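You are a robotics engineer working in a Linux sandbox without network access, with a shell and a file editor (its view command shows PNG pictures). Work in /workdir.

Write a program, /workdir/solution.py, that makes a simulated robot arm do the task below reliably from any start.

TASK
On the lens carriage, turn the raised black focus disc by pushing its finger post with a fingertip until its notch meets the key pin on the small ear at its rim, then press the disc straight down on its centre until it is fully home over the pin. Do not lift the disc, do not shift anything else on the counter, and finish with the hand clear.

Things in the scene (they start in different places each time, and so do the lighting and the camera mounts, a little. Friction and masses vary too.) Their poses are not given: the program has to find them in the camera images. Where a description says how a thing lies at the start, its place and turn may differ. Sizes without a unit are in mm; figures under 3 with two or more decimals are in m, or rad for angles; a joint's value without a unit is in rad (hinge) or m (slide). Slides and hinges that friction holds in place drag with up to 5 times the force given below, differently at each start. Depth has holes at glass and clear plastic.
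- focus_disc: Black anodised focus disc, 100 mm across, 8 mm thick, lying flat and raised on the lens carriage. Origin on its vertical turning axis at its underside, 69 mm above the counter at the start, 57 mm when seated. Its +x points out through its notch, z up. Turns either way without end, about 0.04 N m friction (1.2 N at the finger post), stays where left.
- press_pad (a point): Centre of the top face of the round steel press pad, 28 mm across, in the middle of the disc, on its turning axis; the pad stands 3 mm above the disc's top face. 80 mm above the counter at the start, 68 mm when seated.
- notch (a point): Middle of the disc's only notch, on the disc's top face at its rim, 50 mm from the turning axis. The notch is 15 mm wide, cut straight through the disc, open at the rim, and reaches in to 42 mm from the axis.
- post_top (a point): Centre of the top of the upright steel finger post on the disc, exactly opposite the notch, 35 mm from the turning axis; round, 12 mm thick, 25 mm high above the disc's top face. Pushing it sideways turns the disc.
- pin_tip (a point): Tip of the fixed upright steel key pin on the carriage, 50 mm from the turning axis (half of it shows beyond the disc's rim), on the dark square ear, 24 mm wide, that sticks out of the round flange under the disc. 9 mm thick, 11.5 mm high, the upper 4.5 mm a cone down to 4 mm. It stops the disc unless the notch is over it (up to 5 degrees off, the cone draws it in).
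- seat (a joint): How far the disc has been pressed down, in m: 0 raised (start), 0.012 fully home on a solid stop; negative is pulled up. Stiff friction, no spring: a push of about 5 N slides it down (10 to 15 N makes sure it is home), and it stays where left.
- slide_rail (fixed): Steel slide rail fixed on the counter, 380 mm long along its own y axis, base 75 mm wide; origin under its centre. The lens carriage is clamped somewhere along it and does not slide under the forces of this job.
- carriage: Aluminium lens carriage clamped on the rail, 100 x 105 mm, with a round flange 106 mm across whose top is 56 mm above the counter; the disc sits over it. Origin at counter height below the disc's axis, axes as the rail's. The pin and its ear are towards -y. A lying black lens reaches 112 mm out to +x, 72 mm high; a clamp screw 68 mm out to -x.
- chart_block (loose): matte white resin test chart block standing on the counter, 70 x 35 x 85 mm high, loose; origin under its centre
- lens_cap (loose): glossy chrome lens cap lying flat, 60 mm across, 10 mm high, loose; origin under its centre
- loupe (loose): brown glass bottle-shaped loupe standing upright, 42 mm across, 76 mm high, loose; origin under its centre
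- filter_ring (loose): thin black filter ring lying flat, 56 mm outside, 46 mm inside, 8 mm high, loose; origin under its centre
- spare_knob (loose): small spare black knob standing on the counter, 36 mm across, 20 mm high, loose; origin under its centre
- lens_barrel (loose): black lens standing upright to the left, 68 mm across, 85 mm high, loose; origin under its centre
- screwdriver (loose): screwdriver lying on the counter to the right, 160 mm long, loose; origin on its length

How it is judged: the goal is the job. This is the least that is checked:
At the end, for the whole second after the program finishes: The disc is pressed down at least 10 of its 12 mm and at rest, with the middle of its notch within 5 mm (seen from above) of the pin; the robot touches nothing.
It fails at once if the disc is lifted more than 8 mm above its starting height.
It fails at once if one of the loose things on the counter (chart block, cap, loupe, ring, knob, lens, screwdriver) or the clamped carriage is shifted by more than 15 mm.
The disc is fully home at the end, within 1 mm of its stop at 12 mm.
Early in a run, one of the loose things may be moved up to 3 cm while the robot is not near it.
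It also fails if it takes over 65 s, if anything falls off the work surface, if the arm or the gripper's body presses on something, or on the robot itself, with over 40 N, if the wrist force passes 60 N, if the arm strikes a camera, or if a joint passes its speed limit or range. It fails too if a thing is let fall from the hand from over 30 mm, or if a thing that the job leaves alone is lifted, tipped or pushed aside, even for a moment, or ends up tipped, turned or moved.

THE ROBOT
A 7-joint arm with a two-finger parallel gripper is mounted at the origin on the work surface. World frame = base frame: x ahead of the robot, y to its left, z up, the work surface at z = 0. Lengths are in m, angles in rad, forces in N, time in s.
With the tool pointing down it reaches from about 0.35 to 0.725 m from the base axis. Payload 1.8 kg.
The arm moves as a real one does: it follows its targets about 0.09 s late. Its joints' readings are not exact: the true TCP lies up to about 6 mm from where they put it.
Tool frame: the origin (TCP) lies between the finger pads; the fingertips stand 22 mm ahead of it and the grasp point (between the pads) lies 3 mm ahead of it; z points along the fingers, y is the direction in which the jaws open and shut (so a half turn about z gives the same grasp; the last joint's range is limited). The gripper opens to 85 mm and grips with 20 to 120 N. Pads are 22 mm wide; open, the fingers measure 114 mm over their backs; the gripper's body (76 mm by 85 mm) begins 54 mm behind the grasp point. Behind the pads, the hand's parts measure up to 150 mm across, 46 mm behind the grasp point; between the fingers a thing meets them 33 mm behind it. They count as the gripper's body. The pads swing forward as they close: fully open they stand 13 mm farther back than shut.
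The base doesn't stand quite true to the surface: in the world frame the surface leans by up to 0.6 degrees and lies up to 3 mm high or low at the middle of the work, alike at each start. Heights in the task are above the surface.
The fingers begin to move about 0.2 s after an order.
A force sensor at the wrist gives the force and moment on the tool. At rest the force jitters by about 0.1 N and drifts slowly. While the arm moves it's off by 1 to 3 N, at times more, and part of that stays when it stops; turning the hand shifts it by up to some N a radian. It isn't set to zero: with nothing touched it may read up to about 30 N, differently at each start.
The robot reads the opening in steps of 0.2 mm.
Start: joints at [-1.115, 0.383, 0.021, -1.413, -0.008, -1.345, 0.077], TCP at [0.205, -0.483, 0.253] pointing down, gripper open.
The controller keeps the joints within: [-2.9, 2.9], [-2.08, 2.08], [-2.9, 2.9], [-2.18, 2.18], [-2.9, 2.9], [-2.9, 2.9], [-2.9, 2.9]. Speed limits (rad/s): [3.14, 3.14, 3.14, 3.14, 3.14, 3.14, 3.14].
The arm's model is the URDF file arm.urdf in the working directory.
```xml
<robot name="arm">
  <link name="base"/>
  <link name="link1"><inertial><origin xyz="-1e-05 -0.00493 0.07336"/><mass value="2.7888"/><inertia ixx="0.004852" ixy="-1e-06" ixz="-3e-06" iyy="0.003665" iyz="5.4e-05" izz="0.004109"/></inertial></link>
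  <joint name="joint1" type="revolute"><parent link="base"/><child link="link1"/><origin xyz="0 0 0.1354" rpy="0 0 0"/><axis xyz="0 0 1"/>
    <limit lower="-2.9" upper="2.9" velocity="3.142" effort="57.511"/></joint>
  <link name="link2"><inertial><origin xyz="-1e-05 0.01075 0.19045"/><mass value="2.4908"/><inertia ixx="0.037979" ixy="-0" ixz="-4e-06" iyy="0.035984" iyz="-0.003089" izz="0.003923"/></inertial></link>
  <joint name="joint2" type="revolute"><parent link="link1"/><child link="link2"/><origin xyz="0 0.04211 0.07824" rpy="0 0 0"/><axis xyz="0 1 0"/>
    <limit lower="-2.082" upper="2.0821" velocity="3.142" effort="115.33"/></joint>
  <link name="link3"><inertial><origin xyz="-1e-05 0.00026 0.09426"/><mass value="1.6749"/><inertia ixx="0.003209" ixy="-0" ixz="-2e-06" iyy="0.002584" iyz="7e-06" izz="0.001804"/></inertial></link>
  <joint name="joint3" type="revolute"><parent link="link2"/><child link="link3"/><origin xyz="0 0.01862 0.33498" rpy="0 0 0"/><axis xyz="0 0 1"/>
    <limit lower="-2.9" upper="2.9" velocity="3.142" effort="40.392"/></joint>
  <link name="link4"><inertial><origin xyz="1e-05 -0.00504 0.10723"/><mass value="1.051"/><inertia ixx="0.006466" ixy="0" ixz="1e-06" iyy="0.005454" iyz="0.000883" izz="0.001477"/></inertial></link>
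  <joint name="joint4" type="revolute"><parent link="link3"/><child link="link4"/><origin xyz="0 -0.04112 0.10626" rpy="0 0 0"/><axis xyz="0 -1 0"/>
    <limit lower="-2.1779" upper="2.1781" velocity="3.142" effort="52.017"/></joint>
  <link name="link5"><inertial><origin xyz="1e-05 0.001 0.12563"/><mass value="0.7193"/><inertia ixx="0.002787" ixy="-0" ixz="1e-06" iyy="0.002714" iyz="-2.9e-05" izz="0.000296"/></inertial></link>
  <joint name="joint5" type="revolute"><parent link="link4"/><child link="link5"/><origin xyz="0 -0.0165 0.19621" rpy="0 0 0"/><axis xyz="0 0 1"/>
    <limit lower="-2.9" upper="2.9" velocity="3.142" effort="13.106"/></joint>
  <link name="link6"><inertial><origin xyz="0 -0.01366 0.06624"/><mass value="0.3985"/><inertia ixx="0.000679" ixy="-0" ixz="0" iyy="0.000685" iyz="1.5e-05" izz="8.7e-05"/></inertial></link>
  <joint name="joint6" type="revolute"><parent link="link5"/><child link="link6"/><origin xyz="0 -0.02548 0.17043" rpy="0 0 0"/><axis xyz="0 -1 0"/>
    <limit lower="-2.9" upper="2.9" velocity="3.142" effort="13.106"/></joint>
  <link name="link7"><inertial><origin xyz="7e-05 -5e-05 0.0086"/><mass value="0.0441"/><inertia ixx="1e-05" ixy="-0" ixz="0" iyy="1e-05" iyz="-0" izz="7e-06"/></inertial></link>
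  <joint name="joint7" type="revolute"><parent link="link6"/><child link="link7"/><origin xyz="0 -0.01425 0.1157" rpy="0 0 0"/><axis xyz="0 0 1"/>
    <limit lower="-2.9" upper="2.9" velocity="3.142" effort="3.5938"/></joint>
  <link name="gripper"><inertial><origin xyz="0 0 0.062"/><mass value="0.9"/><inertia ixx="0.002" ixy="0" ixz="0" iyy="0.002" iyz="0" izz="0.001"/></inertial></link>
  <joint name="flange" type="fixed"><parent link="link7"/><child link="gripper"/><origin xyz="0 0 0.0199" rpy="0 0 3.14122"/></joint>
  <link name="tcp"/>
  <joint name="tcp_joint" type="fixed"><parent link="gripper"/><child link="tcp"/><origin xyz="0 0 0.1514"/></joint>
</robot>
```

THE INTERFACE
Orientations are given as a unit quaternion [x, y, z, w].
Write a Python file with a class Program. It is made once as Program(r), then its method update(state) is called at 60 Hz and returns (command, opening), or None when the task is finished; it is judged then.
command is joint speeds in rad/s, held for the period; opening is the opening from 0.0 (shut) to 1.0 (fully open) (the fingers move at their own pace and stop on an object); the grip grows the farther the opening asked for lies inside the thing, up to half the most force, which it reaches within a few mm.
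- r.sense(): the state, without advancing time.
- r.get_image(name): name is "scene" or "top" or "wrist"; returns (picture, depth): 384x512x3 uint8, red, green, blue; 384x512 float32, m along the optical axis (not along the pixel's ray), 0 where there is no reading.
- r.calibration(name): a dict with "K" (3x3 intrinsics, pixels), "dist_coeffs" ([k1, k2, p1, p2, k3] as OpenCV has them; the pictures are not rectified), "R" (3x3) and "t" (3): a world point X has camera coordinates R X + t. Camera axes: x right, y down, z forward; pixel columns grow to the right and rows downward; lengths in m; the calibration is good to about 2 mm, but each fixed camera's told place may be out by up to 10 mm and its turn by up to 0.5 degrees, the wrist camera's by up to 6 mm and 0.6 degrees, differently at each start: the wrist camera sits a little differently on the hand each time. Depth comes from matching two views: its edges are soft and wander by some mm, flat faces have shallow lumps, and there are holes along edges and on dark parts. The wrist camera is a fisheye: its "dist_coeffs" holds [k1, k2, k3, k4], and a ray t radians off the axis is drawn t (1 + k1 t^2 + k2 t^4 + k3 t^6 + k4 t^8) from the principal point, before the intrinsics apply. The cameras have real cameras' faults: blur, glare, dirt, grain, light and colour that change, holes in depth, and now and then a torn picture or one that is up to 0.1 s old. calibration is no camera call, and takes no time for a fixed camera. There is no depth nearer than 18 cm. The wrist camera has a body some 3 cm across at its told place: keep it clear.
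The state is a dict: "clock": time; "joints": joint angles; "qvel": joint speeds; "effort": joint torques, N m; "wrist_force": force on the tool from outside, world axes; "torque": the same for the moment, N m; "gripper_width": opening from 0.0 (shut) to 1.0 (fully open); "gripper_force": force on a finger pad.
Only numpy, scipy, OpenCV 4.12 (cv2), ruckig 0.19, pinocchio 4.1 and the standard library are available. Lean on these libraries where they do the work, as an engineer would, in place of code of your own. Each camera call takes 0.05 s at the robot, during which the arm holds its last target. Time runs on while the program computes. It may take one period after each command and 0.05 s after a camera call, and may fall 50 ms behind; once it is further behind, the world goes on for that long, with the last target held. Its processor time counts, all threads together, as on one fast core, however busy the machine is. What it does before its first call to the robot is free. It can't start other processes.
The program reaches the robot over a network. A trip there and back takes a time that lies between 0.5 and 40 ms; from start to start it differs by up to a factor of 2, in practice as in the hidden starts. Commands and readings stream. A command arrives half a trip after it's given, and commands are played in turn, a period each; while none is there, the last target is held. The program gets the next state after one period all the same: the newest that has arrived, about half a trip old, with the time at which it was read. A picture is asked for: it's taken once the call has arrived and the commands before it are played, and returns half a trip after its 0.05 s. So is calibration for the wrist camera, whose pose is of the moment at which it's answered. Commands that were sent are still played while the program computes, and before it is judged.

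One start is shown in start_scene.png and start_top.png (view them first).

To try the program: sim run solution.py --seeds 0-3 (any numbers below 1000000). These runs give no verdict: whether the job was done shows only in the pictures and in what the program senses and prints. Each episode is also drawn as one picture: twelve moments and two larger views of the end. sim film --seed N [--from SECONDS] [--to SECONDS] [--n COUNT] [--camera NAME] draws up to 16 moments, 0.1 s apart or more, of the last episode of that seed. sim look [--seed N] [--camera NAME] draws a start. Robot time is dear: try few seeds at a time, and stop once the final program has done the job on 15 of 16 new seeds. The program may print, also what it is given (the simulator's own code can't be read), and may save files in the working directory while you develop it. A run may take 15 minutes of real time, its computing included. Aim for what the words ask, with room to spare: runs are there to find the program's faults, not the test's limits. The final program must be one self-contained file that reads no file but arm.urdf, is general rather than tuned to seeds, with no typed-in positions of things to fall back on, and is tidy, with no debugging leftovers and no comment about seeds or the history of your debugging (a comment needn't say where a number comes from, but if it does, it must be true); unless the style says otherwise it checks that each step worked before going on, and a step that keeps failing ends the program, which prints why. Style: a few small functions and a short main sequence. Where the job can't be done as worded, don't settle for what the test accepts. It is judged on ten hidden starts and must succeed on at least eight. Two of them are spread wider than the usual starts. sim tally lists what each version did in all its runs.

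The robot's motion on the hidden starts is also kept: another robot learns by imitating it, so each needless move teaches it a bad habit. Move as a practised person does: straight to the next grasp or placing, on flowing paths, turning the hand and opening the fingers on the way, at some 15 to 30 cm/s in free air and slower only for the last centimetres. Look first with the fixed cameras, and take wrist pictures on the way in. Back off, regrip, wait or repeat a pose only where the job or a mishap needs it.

View /workdir/start_scene.png

View /workdir/start_top.png

```bash
cd /workdir; ls -la; sim --help; cat arm.urdf | head -50; nproc; python3 -c "import matplotlib; print('mpl')"
```

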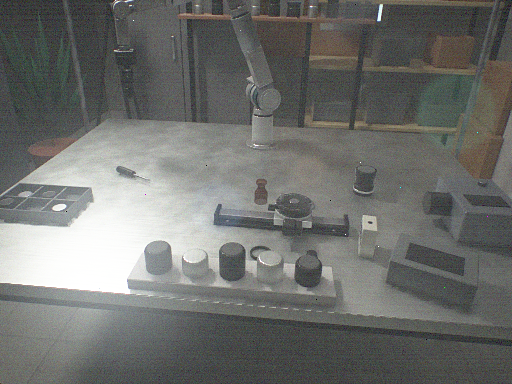

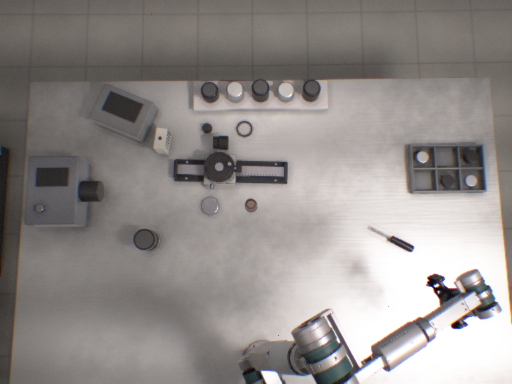

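```text
total 652
drwxr-xr-x  3 agent agent   4096 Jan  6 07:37 .
drwxr-xr-x 23 root  root    4096 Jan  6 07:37 ..
-rw-r--r--  1 agent agent   3451 Jan  1  1970 arm.urdf
drwxr-xr-x  2 agent agent   4096 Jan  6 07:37 pics
-rw-r--r--  1 agent agent 401218 Jan  1  1970 start_scene.png
-rw-r--r--  1 agent agent 246217 Jan  1  1970 start_top.png
usage: sim [-h] {run,look,film,tally} ...

positional arguments:
  {run,look,film,tally}

options:
  -h, --help            show this help message and exit
<robot name="arm">
  <link name="base"/>
  <link name="link1"><inertial><origin xyz="-1e-05 -0.00493 0.07336"/><mass value="2.7888"/><inertia ixx="0.004852" ixy="-1e-06" ixz="-3e-06" iyy="0.003665" iyz="5.4e-05" izz="0.004109"/></inertial></link>
  <joint name="joint1" type="revolute"><parent link="base"/><child link="link1"/><origin xyz="0 0 0.1354" rpy="0 0 0"/><axis xyz="0 0 1"/>
    <limit lower="-2.9" upper="2.9" velocity="3.142" effort="57.511"/></joint>
  <link name="link2"><inertial><origin xyz="-1e-05 0.01075 0.19045"/><mass value="2.4908"/><inertia ixx="0.037979" ixy="-0" ixz="-4e-06" iyy="0.035984" iyz="-0.003089" izz="0.003923"/></inertial></link>
  <joint name="joint2" type="revolute"><parent link="link1"/><child link="link2"/><origin xyz="0 0.04211 0.07824" rpy="0 0 0"/><axis xyz="0 1 0"/>
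    <limit lower="-2.082" upper="2.0821" velocity="3.142" effort="115.33"/></joint>
  <link name="link3"><inertial><origin xyz="-1e-05 0.00026 0.09426"/><mass value="1.6749"/><inertia ixx="0.003209" ixy="-0" ixz="-2e-06" iyy="0.002584" iyz="7e-06" izz="0.001804"/></inertial></link>
  <joint name="joint3" type="revolute"><parent link="link2"/><child link="link3"/><origin xyz="0 0.01862 0.33498" rpy="0 0 0"/><axis xyz="0 0 1"/>
    <limit lower="-2.9" upper="2.9" velocity="3.142" effort="40.392"/></joint>
  <link name="link4"><inertial><origin xyz="1e-05 -0.00504 0.10723"/><mass value="1.051"/><inertia ixx="0.006466" ixy="0" ixz="1e-06" iyy="0.005454" iyz="0.000883" izz="0.001477"/></inertial></link>
  <joint name="joint4" type="revolute"><parent link="link3"/><child link="link4"/><origin xyz="0 -0.04112 0.10626" rpy="0 0 0"/><axis xyz="0 -1 0"/>
    <limit lower="-2.1779" upper="2.1781" velocity="3.142" effort="52.017"/></joint>
  <link name="link5"><inertial><origin xyz="1e-05 0.001 0.12563"/><mass value="0.7193"/><inertia ixx="0.002787" ixy="-0" ixz="1e-06" iyy="0.002714" iyz="-2.9e-05" izz="0.000296"/></inertial></link>
  <joint name="joint5" type="revolute"><parent link="link4"/><child link="link5"/><origin xyz="0 -0.0165 0.19621" rpy="0 0 0"/><axis xyz="0 0 1"/>
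    <limit lower="-2.9" upper="2.9" velocity="3.142" effort="13.106"/></joint>
  <link name="link6"><inertial><origin xyz="0 -0.01366 0.06624"/><mass value="0.3985"/><inertia ixx="0.000679" ixy="-0" ixz="0" iyy="0.000685" iyz="1.5e-05" izz="8.7e-05"/></inertial></link>
  <joint name="joint6" type="revolute"><parent link="link5"/><child link="link6"/><origin xyz="0 -0.02548 0.17043" rpy="0 0 0"/><axis xyz="0 -1 0"/>
    <limit lower="-2.9" upper="2.9" velocity="3.142" effort="13.106"/></joint>
  <link name="link7"><inertial><origin xyz="7e-05 -5e-05 0.0086"/><mass value="0.0441"/><inertia ixx="1e-05" ixy="-0" ixz="0" iyy="1e-05" iyz="-0" izz="7e-06"/></inertial></link>
  <joint name="joint7" type="revolute"><parent link="link6"/><child link="link7"/><origin xyz="0 -0.01425 0.1157" rpy="0 0 0"/><axis xyz="0 0 1"/>
    <limit lower="-2.9" upper="2.9" velocity="3.142" effort="3.5938"/></joint>
  <link name="gripper"><inertial><origin xyz="0 0 0.062"/><mass value="0.9"/><inertia ixx="0.002" ixy="0" ixz="0" iyy="0.002" iyz="0" izz="0.001"/></inertial></link>
  <joint name="flange" type="fixed"><parent link="link7"/><child link="gripper"/><origin xyz="0 0 0.0199" rpy="0 0 3.14122"/></joint>
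  <link name="tcp"/>
  <joint name="tcp_joint" type="fixed"><parent link="gripper"/><child link="tcp"/><origin xyz="0 0 0.1514"/></joint>
</robot>4
Traceback (most recent call last):
  File "<string>", line 1, in <module>
    import matplotlib; print('mpl')
    ^^^^^^^^^^^^^^^^^
ModuleNotFoundError: No module named 'matplotlib'
```

```bash
cd /workdir; for c in run look film tally; do sim $c --help; done; ls pics; python3 -c "import cv2, ruckig, pinocchio, scipy; print(scipy.__version__)"; python3 --version
```

```text
usage: sim run [-h] [--seeds SEEDS] [--film] program

positional arguments:
  program

options:
  -h, --help     show this help message and exit
  --seeds SEEDS
  --film
usage: sim look [-h] [--seed SEED] [--camera CAMERA]

options:
  -h, --help       show this help message and exit
  --seed SEED
  --camera CAMERA
usage: sim film [-h] [--seed SEED] [--from START] [--to STOP] [--n N]
                [--camera CAMERA]

options:
  -h, --help       show this help message and exit
  --seed SEED
  --from START
  --to STOP
  --n N
  --camera CAMERA
usage: sim tally [-h] [program]

positional arguments:
  program

options:
  -h, --help  show this help message and exit
1.16.1
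Python 3.13.15
```

```bash
cd /workdir; mkdir -p dev; cat > dev/grab.py <<'E'
import numpy as np, pickle, time, os
class Program:
    def __init__(s,r):
        s.r=r
    def update(s,st):
        d={'state':st}
        for n in ('top','scene','wrist'):
            d[n]=[s.r.get_image(n) for _ in range(3)]
            d[n+'_cal']=s.r.calibration(n)
        k=len([f for f in os.listdir('/workdir/dev') if f.startswith('g_')])
        pickle.dump(d,open('/workdir/dev/g_%d_%d.pkl'%(k,os.getpid()),'wb'))
        print(st); print({n:d[n+'_cal'] for n in ('top','scene','wrist')})
        return None
E
time sim run dev/grab.py --seeds 0-3; ls dev pics
```

```text
seed 0: ran (1.96 s)
  peaks (forces smoothed over 0.04 s; joint_speed as a share of its limit): {'wrist_N': 0.02, 'joint_speed': 0.0}
  printed:
    {'clock': 0.0, 'joints': array([-1.11210498,  0.38332899,  0.02588826, -1.41368778,  0.00395245,
           -1.34512808,  0.0725741 ]), 'qvel': array([-0.00247636, -0.00153901, -0.00203076,  0.00097439,  0.00183995,
            0.00431085,  0.00070558]), 'effort': array([-3.57908326e-01, -2.20652399e+01, -6.94160852e-01,  1.07108646e+01,
           -3.69779637e-01,  6.47983883e-03,  3.44893817e-02]), 'wrist_force': array([ 2.59462536,  4.92631392, -8.24771263]), 'torque': array([ 0.1503277 , -0.00879172,  0.03869403]), 'gripper_force': 0.0, 'gripper_width': 1.0001170960187353}
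    {'top': {'K': array([[481.12,   0.  , 261.82],
           [  0.  , 481.12, 194.22],
           [  0.  ,   0.  ,   1.  ]]), 'dist_coeffs': array([0.0317, 0.    , 0.    , 0.    , 0.    ]), 'R': array([[-0.01015315, -0.9999419 , -0.0036216 ],
           [-0.98625596,  0.01061137, -0.16488355],
           [ 0.1649124 ,  0.00189773, -0.98630639]]), 't': array([-0.00477925,  0.54429013,  1.53222898])}, 'scene': {'K': array([[391.672,   0.   , 253.028],
           [  0.   , 391.672, 173.652],
           [  0.   ,   0.   ,   1.   ]]), 'dist_coeffs': array([0., 0., 0., 0., 0.]), 'R': array([[-0.11040536,  0.99378918,  0.0139187 ],
           [ 0.44911751,  0.06237803, -0.89129257],
           [-0.88662513, -0.09215235, -0.45321499]]), 't': array([ 0.05052841, -0.15813632,  1.69599811])}, 'wrist': {'K': array([[335.44,   0.  , 255.5 ],
           [  0.  , 335.2 , 191.5 ],
           [  0.  ,   0.  ,   1.  ]]), 'dist_coeffs': array([-0.012,  0.   ,  0.   ,  0.   ]), 'R': array([[-0.91710126, -0.39848474, -0.01162731],
           [-0.38673012,  0.88221105,  0.2685954 ],
           [-0.09677342,  0.25082581, -0.96318291]]), 't': array([-0.011955  ,  0.47063678,  0.51903998])}}
seed 1: ran (1.99 s)
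  peaks (forces smoothed over 0.04 s; joint_speed as a share of its limit): {'wrist_N': 0.02, 'joint_speed': 0.0}
  printed:
    {'clock': 0.0, 'joints': array([-1.11210352,  0.38333033,  0.02588623, -1.41368923,  0.00395286,
           -1.34512423,  0.07257121]), 'qvel': array([-0.00205573, -0.00047076,  0.00345716,  0.00346281,  0.00220102,
            0.00212746,  0.00152967]), 'effort': array([-3.52878211e-01, -2.20278111e+01, -6.76167449e-01,  1.07554195e+01,
           -3.36438512e-01,  2.08551313e-02,  3.39033469e-02]), 'wrist_force': array([ 0.7168796 , -4.73957443, -2.12794916]), 'torque': array([ 0.01653754, -0.01335561,  0.00591185]), 'gripper_force': 0.0, 'gripper_width': 1.0001170960187353}
    {'top': {'K': array([[481.12,   0.  , 261.82],
           [  0.  , 481.12, 194.22],
           [  0.  ,   0.  ,   1.  ]]), 'dist_coeffs': array([0.0317, 0.    , 0.    , 0.    , 0.    ]), 'R': array([[-0.01976261, -0.99973173, -0.01207953],
           [-0.98501162,  0.02153944, -0.17113782],
           [ 0.17135209,  0.00851635, -0.98517305]]), 't': array([0.02327322, 0.53479666, 1.55009185])}, 'scene': {'K': array([[391.672,   0.   , 253.028],
           [  0.   , 391.672, 173.652],
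           [  0.   ,   0.   ,   1.   ]]), 'dist_coeffs': array([0., 0., 0., 0., 0.]), 'R': array([[-0.08548286,  0.99623597,  0.01437295],
           [ 0.43260459,  0.05010727, -0.90019028],
           [-0.89752212, -0.07073304, -0.43525956]]), 't': array([ 0.03156458, -0.16405362,  1.68369994])}, 'wrist': {'K': array([[335.44,   0.  , 255.5 ],
           [  0.  , 335.2 , 191.5 ],
           [  0.  ,   0.  ,   1.  ]]), 'dist_coeffs': array([-0.012,  0.   ,  0.   ,  0.   ]), 'R': array([[-0.91710076, -0.39848592, -0.0116265 ],
           [-0.38673107,  0.88221069,  0.2685952 ],
           [-0.09677438,  0.25082519, -0.96318298]]), 't': array([-0.01195842,  0.47063774,  0.51903613])}}
seed 2: ran (1.9 s)
  peaks (forces smoothed over 0.04 s; joint_speed as a share of its limit): {'wrist_N': 0.02, 'joint_speed': 0.0}
  printed:
    {'clock': 0.0, 'joints': array([-1.11210155,  0.38333038,  0.02588716, -1.41368791,  0.00395128,
           -1.34512306,  0.07257219]), 'qvel': array([ 0.0021932 ,  0.00067691,  0.00207528, -0.00112263,  0.00184593,
            0.00065976,  0.00064051]), 'effort': array([-3.58583556e-01, -2.20621665e+01, -7.32107793e-01,  1.07104564e+01,
           -3.59525610e-01,  9.02008015e-03, -5.99581415e-03]), 'wrist_force': array([-0.19453482, -1.77057482, -7.08945424]), 'torque': array([ 0.04969671, -0.0973036 ,  0.02058472]), 'gripper_force': 0.0, 'gripper_width': 1.0001170960187353}
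    {'top': {'K': array([[481.12,   0.  , 261.82],
           [  0.  , 481.12, 194.22],
           [  0.  ,   0.  ,   1.  ]]), 'dist_coeffs': array([0.0317, 0.    , 0.    , 0.    , 0.    ]), 'R': array([[ 0.01379323, -0.99977836,  0.01590505],
           [-0.98522383, -0.01630475, -0.17049389],
           [ 0.17071543, -0.01331837, -0.98523036]]), 't': array([-0.01617431,  0.55039432,  1.55765936])}, 'scene': {'K': array([[391.672,   0.   , 253.028],
           [  0.   , 391.672, 173.652],
           [  0.   ,   0.   ,   1.   ]]), 'dist_coeffs': array([0., 0., 0., 0., 0.]), 'R': array([[-0.11690235,  0.99304462, -0.01400821],
           [ 0.44689441,  0.04000222, -0.8936919 ],
           [-0.88691557, -0.11073487, -0.44846244]]), 't': array([ 0.07085593, -0.17518864,  1.7045164 ])}, 'wrist': {'K': array([[335.44,   0.  , 255.5 ],
           [  0.  , 335.2 , 191.5 ],
           [  0.  ,   0.  ,   1.  ]]), 'dist_coeffs': array([-0.012,  0.   ,  0.   ,  0.   ]), 'R': array([[-0.91710234, -0.39848041, -0.01169032],
           [-0.38674118,  0.8822045 ,  0.26860096],
           [-0.09671897,  0.2508557 , -0.96318059]]), 't': array([-0.01191859,  0.47064131,  0.51903172])}}
seed 3: ran (1.92 s)
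  peaks (forces smoothed over 0.04 s; joint_speed as a share of its limit): {'wrist_N': 0.02, 'joint_speed': 0.0}
  printed:
    {'clock': 0.0, 'joints': array([-1.11210297,  0.38333012,  0.02588571, -1.41368808,  0.00395483,
           -1.34512499,  0.07257265]), 'qvel': array([ 0.00069173,  0.00124461, -0.00021618, -0.0004529 ,  0.00045234,
           -0.00180612,  0.0002654 ]), 'effort': array([ -0.32058354, -22.04618306,  -0.71256661,  10.67627438,
            -0.36049869,   0.03074471,   0.0417149 ]), 'wrist_force': array([2.33837418, 0.02377211, 0.28317172]), 'torque': array([-0.00607222, -0.03622566,  0.00997418]), 'gripper_force': 0.0, 'gripper_width': 1.0001170960187353}
    {'top': {'K': array([[481.12,   0.  , 261.82],
           [  0.  , 481.12, 194.22],
           [  0.  ,   0.  ,   1.  ]]), 'dist_coeffs': array([0.0317, 0.    , 0.    , 0.    , 0.    ]), 'R': array([[ 0.02333884, -0.99971368, -0.0052784 ],
           [-0.98905752, -0.02232009, -0.14583221],
           [ 0.14567264,  0.0086242 , -0.98929526]]), 't': array([-1.15054154e-03,  5.23425085e-01,  1.56921629e+00])}, 'scene': {'K': array([[391.672,   0.   , 253.028],
           [  0.   , 391.672, 173.652],
           [  0.   ,   0.   ,   1.   ]]), 'dist_coeffs': array([0., 0., 0., 0., 0.]), 'R': array([[-0.11024704,  0.99389556, -0.00414887],
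           [ 0.44897709,  0.04607741, -0.89235444],
           [-0.88671594, -0.10024218, -0.45131623]]), 't': array([ 0.06862813, -0.17831679,  1.70430656])}, 'wrist': {'K': array([[335.44,   0.  , 255.5 ],
           [  0.  , 335.2 , 191.5 ],
           [  0.  ,   0.  ,   1.  ]]), 'dist_coeffs': array([-0.012,  0.   ,  0.   ,  0.   ]), 'R': array([[-0.91710189, -0.39848198, -0.0116718 ],
           [-0.3867383 ,  0.88220651,  0.26859852],
           [-0.09673473,  0.25084615, -0.9631815 ]]), 't': array([-0.01192735,  0.47063707,  0.51903706])}}
4 run
dev:
g_0_937.pkl
g_1_935.pkl
g_2_936.pkl
g_3_939.pkl
grab.py

pics:

real	0m14.917s
user	0m0.050s
sys	0m0.008s
```

```bash
cd /workdir; cat > dev/v.py <<'E'
import pickle,glob,cv2,numpy as np
rows=[]
for f in sorted(glob.glob('dev/g_*.pkl')):
    d=pickle.load(open(f,'rb'))
    im,dp=d['top'][0]
    dv=cv2.applyColorMap(np.clip((1.6-dp)*1000,0,255).astype(np.uint8),cv2.COLORMAP_JET); dv[dp==0]=0
    rows.append(np.hstack([im[...,::-1],dv,d['scene'][0][0][...,::-1],d['wrist'][0][0][...,::-1]]))
cv2.imwrite('dev/o.png',np.vstack(rows))
E
python3 dev/v.py; ls -R pics; ls
```

View /workdir/dev/o.png

```text
pics:
arm.urdf
dev
pics
start_scene.png
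start_top.png
```

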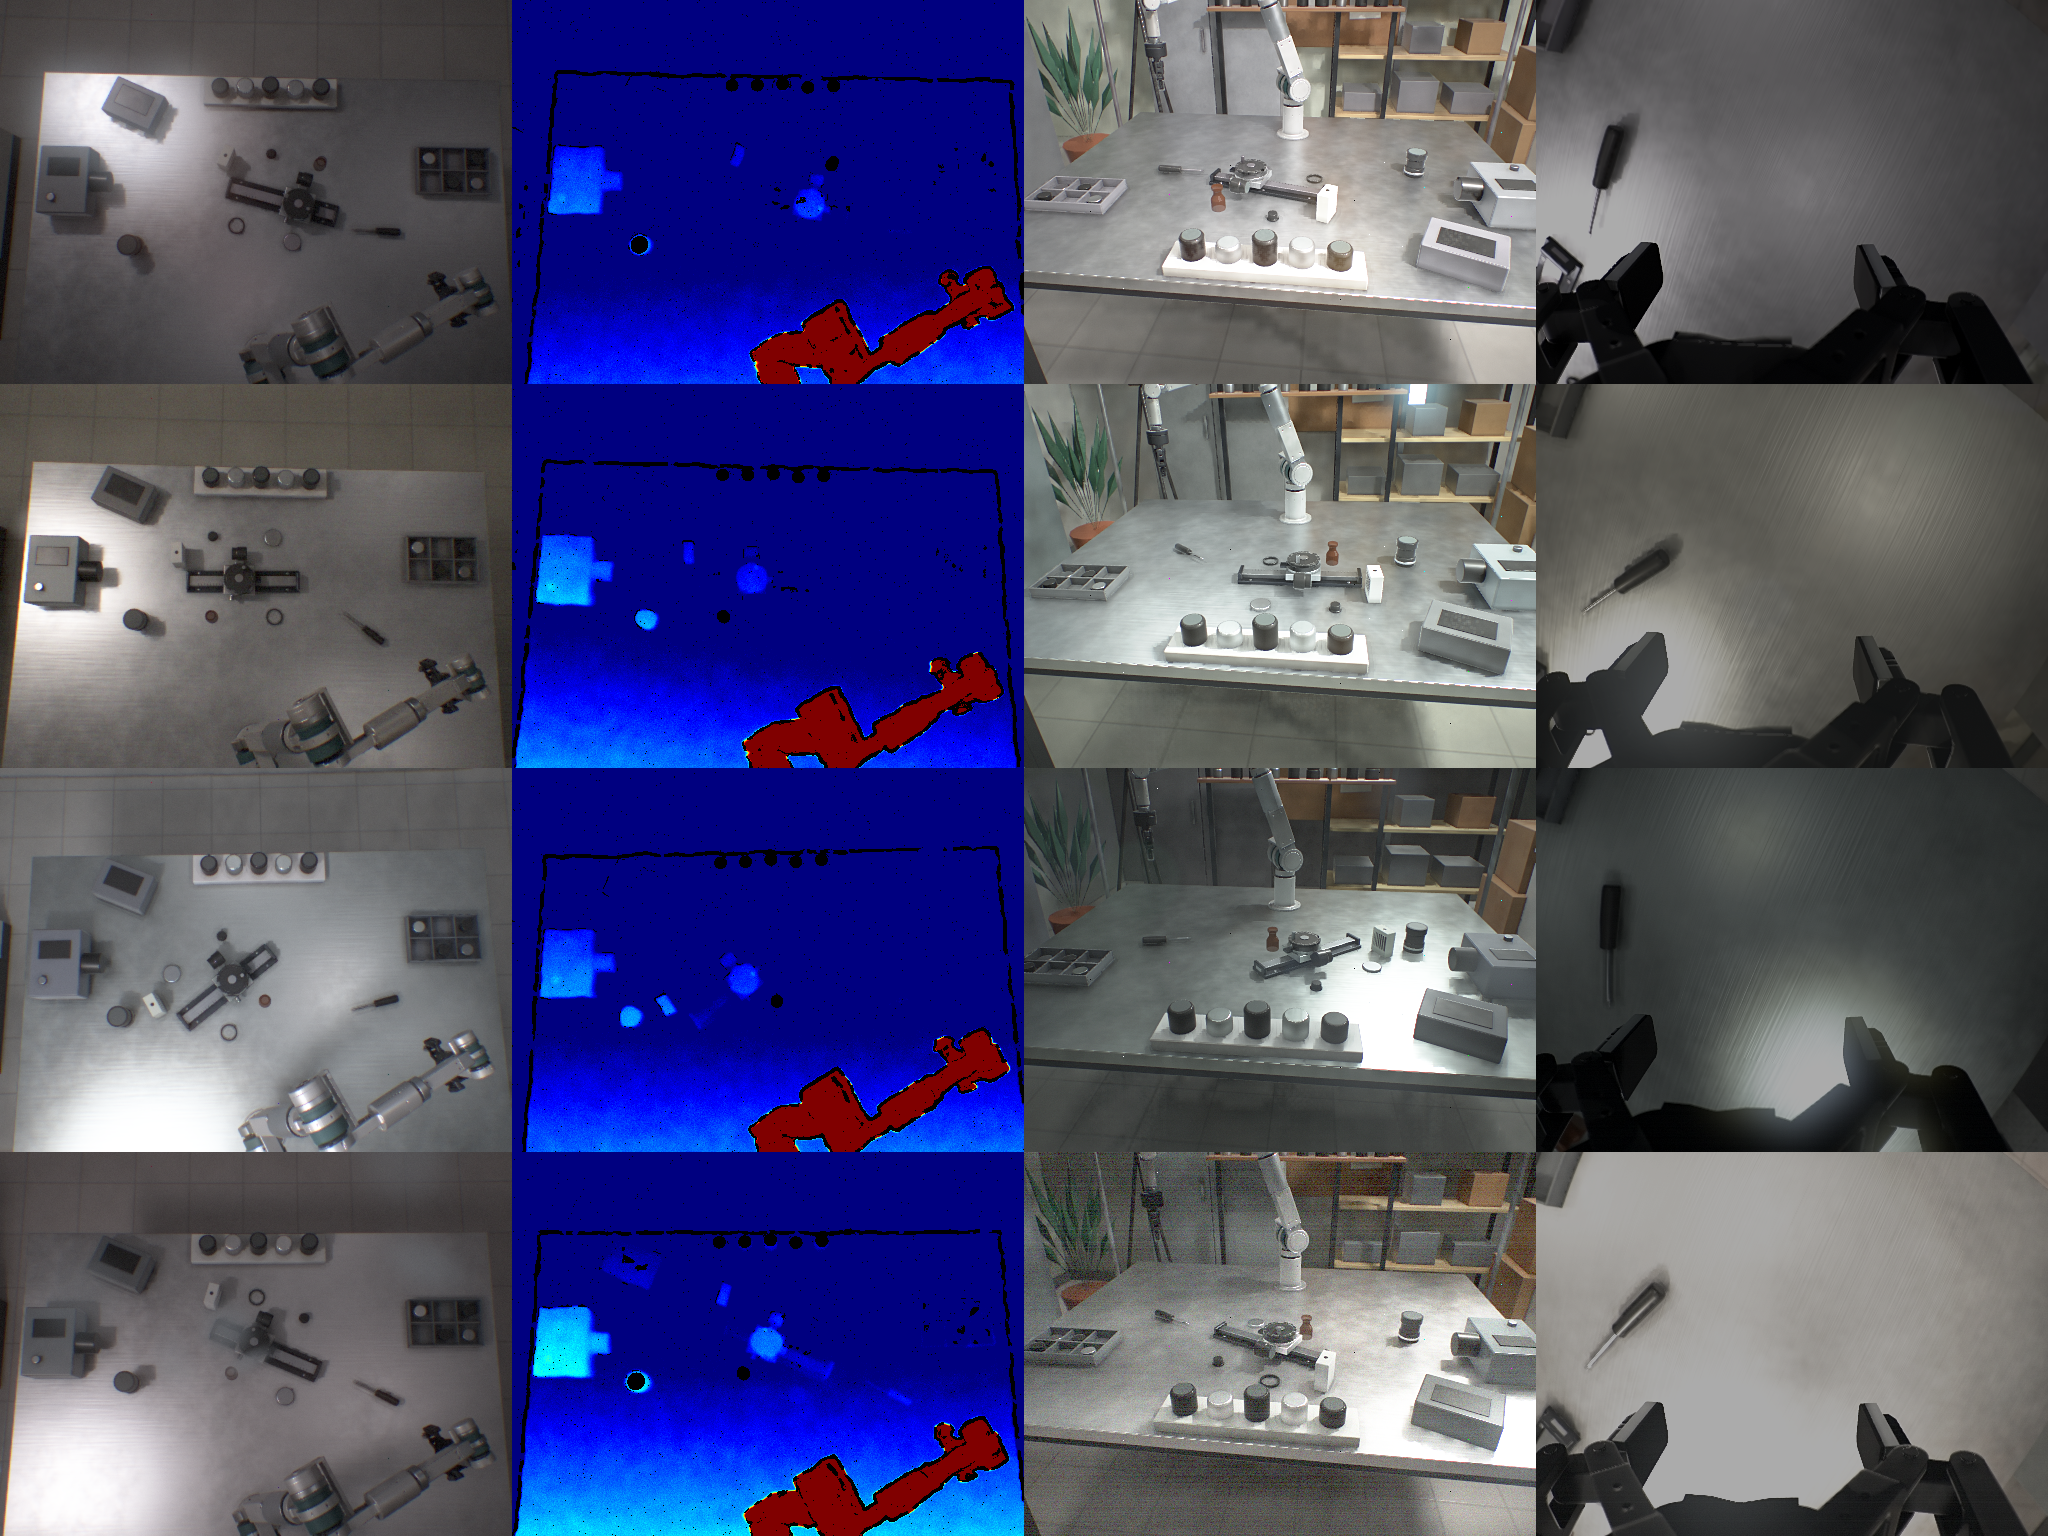

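```bash
cd /workdir; cat > dev/v2.py <<'E'
import pickle,glob,cv2,numpy as np, pinocchio as pin
np.set_printoptions(precision=4,suppress=True)
def cloud(dp,c):
    v,u=np.mgrid[:384,:512]
    n=cv2.undistortPoints(np.stack([u,v],-1).reshape(-1,1,2).astype(float),c['K'],c['dist_coeffs']).reshape(384,512,2)
    X=np.dstack([n*dp[...,None],dp])
    return (X-c['t'])@c['R']
rows=[]
for f in sorted(glob.glob('dev/g_*.pkl')):
    d=pickle.load(open(f,'rb'))
    row=[]
    for n in ('top','scene'):
        im,dp=d[n][0]; c=d[n+'_cal']
        P=cloud(dp,c)
        ok=(dp>0)&(abs(P[...,0]-.55)<.3)&(abs(P[...,1])<.4)&(abs(P[...,2])<.03)
        print(n,np.linalg.lstsq(np.c_[P[ok][:,:2]-[.55,0],np.ones(ok.sum())],P[ok][:,2],rcond=None)[0])
        dv=cv2.applyColorMap(np.clip((P[...,2]+.01)*2000,0,255).astype(np.uint8),cv2.COLORMAP_JET); dv[dp==0]=0
        sl=(slice(130,260),slice(160,350)) if n=='top' else (slice(120,250),slice(160,350))
        row+= [cv2.resize(a[sl],None,fx=2.6,fy=2.6,interpolation=cv2.INTER_CUBIC) for a in (im[...,::-1],dv)]
    rows.append(np.hstack(row))
cv2.imwrite('dev/o.png',np.vstack(rows))
m=pin.buildModelFromUrdf('arm.urdf');da=m.createData()
pin.framesForwardKinematics(m,da,d['state']['joints']);T=da.oMf[m.getFrameId('tcp')].homogeneous
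c=d['wrist_cal'];C=np.eye(4);C[:3,:3]=c['R'].T;C[:3,3]=-c['R'].T@c['t']
print(T);print(np.linalg.inv(T)@C)
E
python3 dev/v2.py
```

View /workdir/dev/o.png

```text
top [-0.     -0.0024  0.0048]
scene [ 0.0019  0.0005 -0.0016]
top [0.0031 0.0063 0.006 ]
scene [ 0.0005  0.0151 -0.0032]
top [ 0.0012  0.0153 -0.002 ]
scene [-0.0035  0.0129 -0.0048]
top [-0.0014  0.0037  0.0077]
scene [-0.0063  0.0099  0.0121]
[[ 0.3983 -0.9172  0.0118  0.2112]
 [-0.9173 -0.3982  0.0067 -0.4804]
 [-0.0014 -0.0135 -0.9999  0.2526]
 [ 0.      0.      0.      1.    ]]
[[ 0.0003 -0.9636 -0.2672  0.0678]
 [ 1.     -0.0002  0.0018  0.0169]
 [-0.0018 -0.2672  0.9636 -0.1211]
 [ 0.      0.      0.      1.    ]]
```

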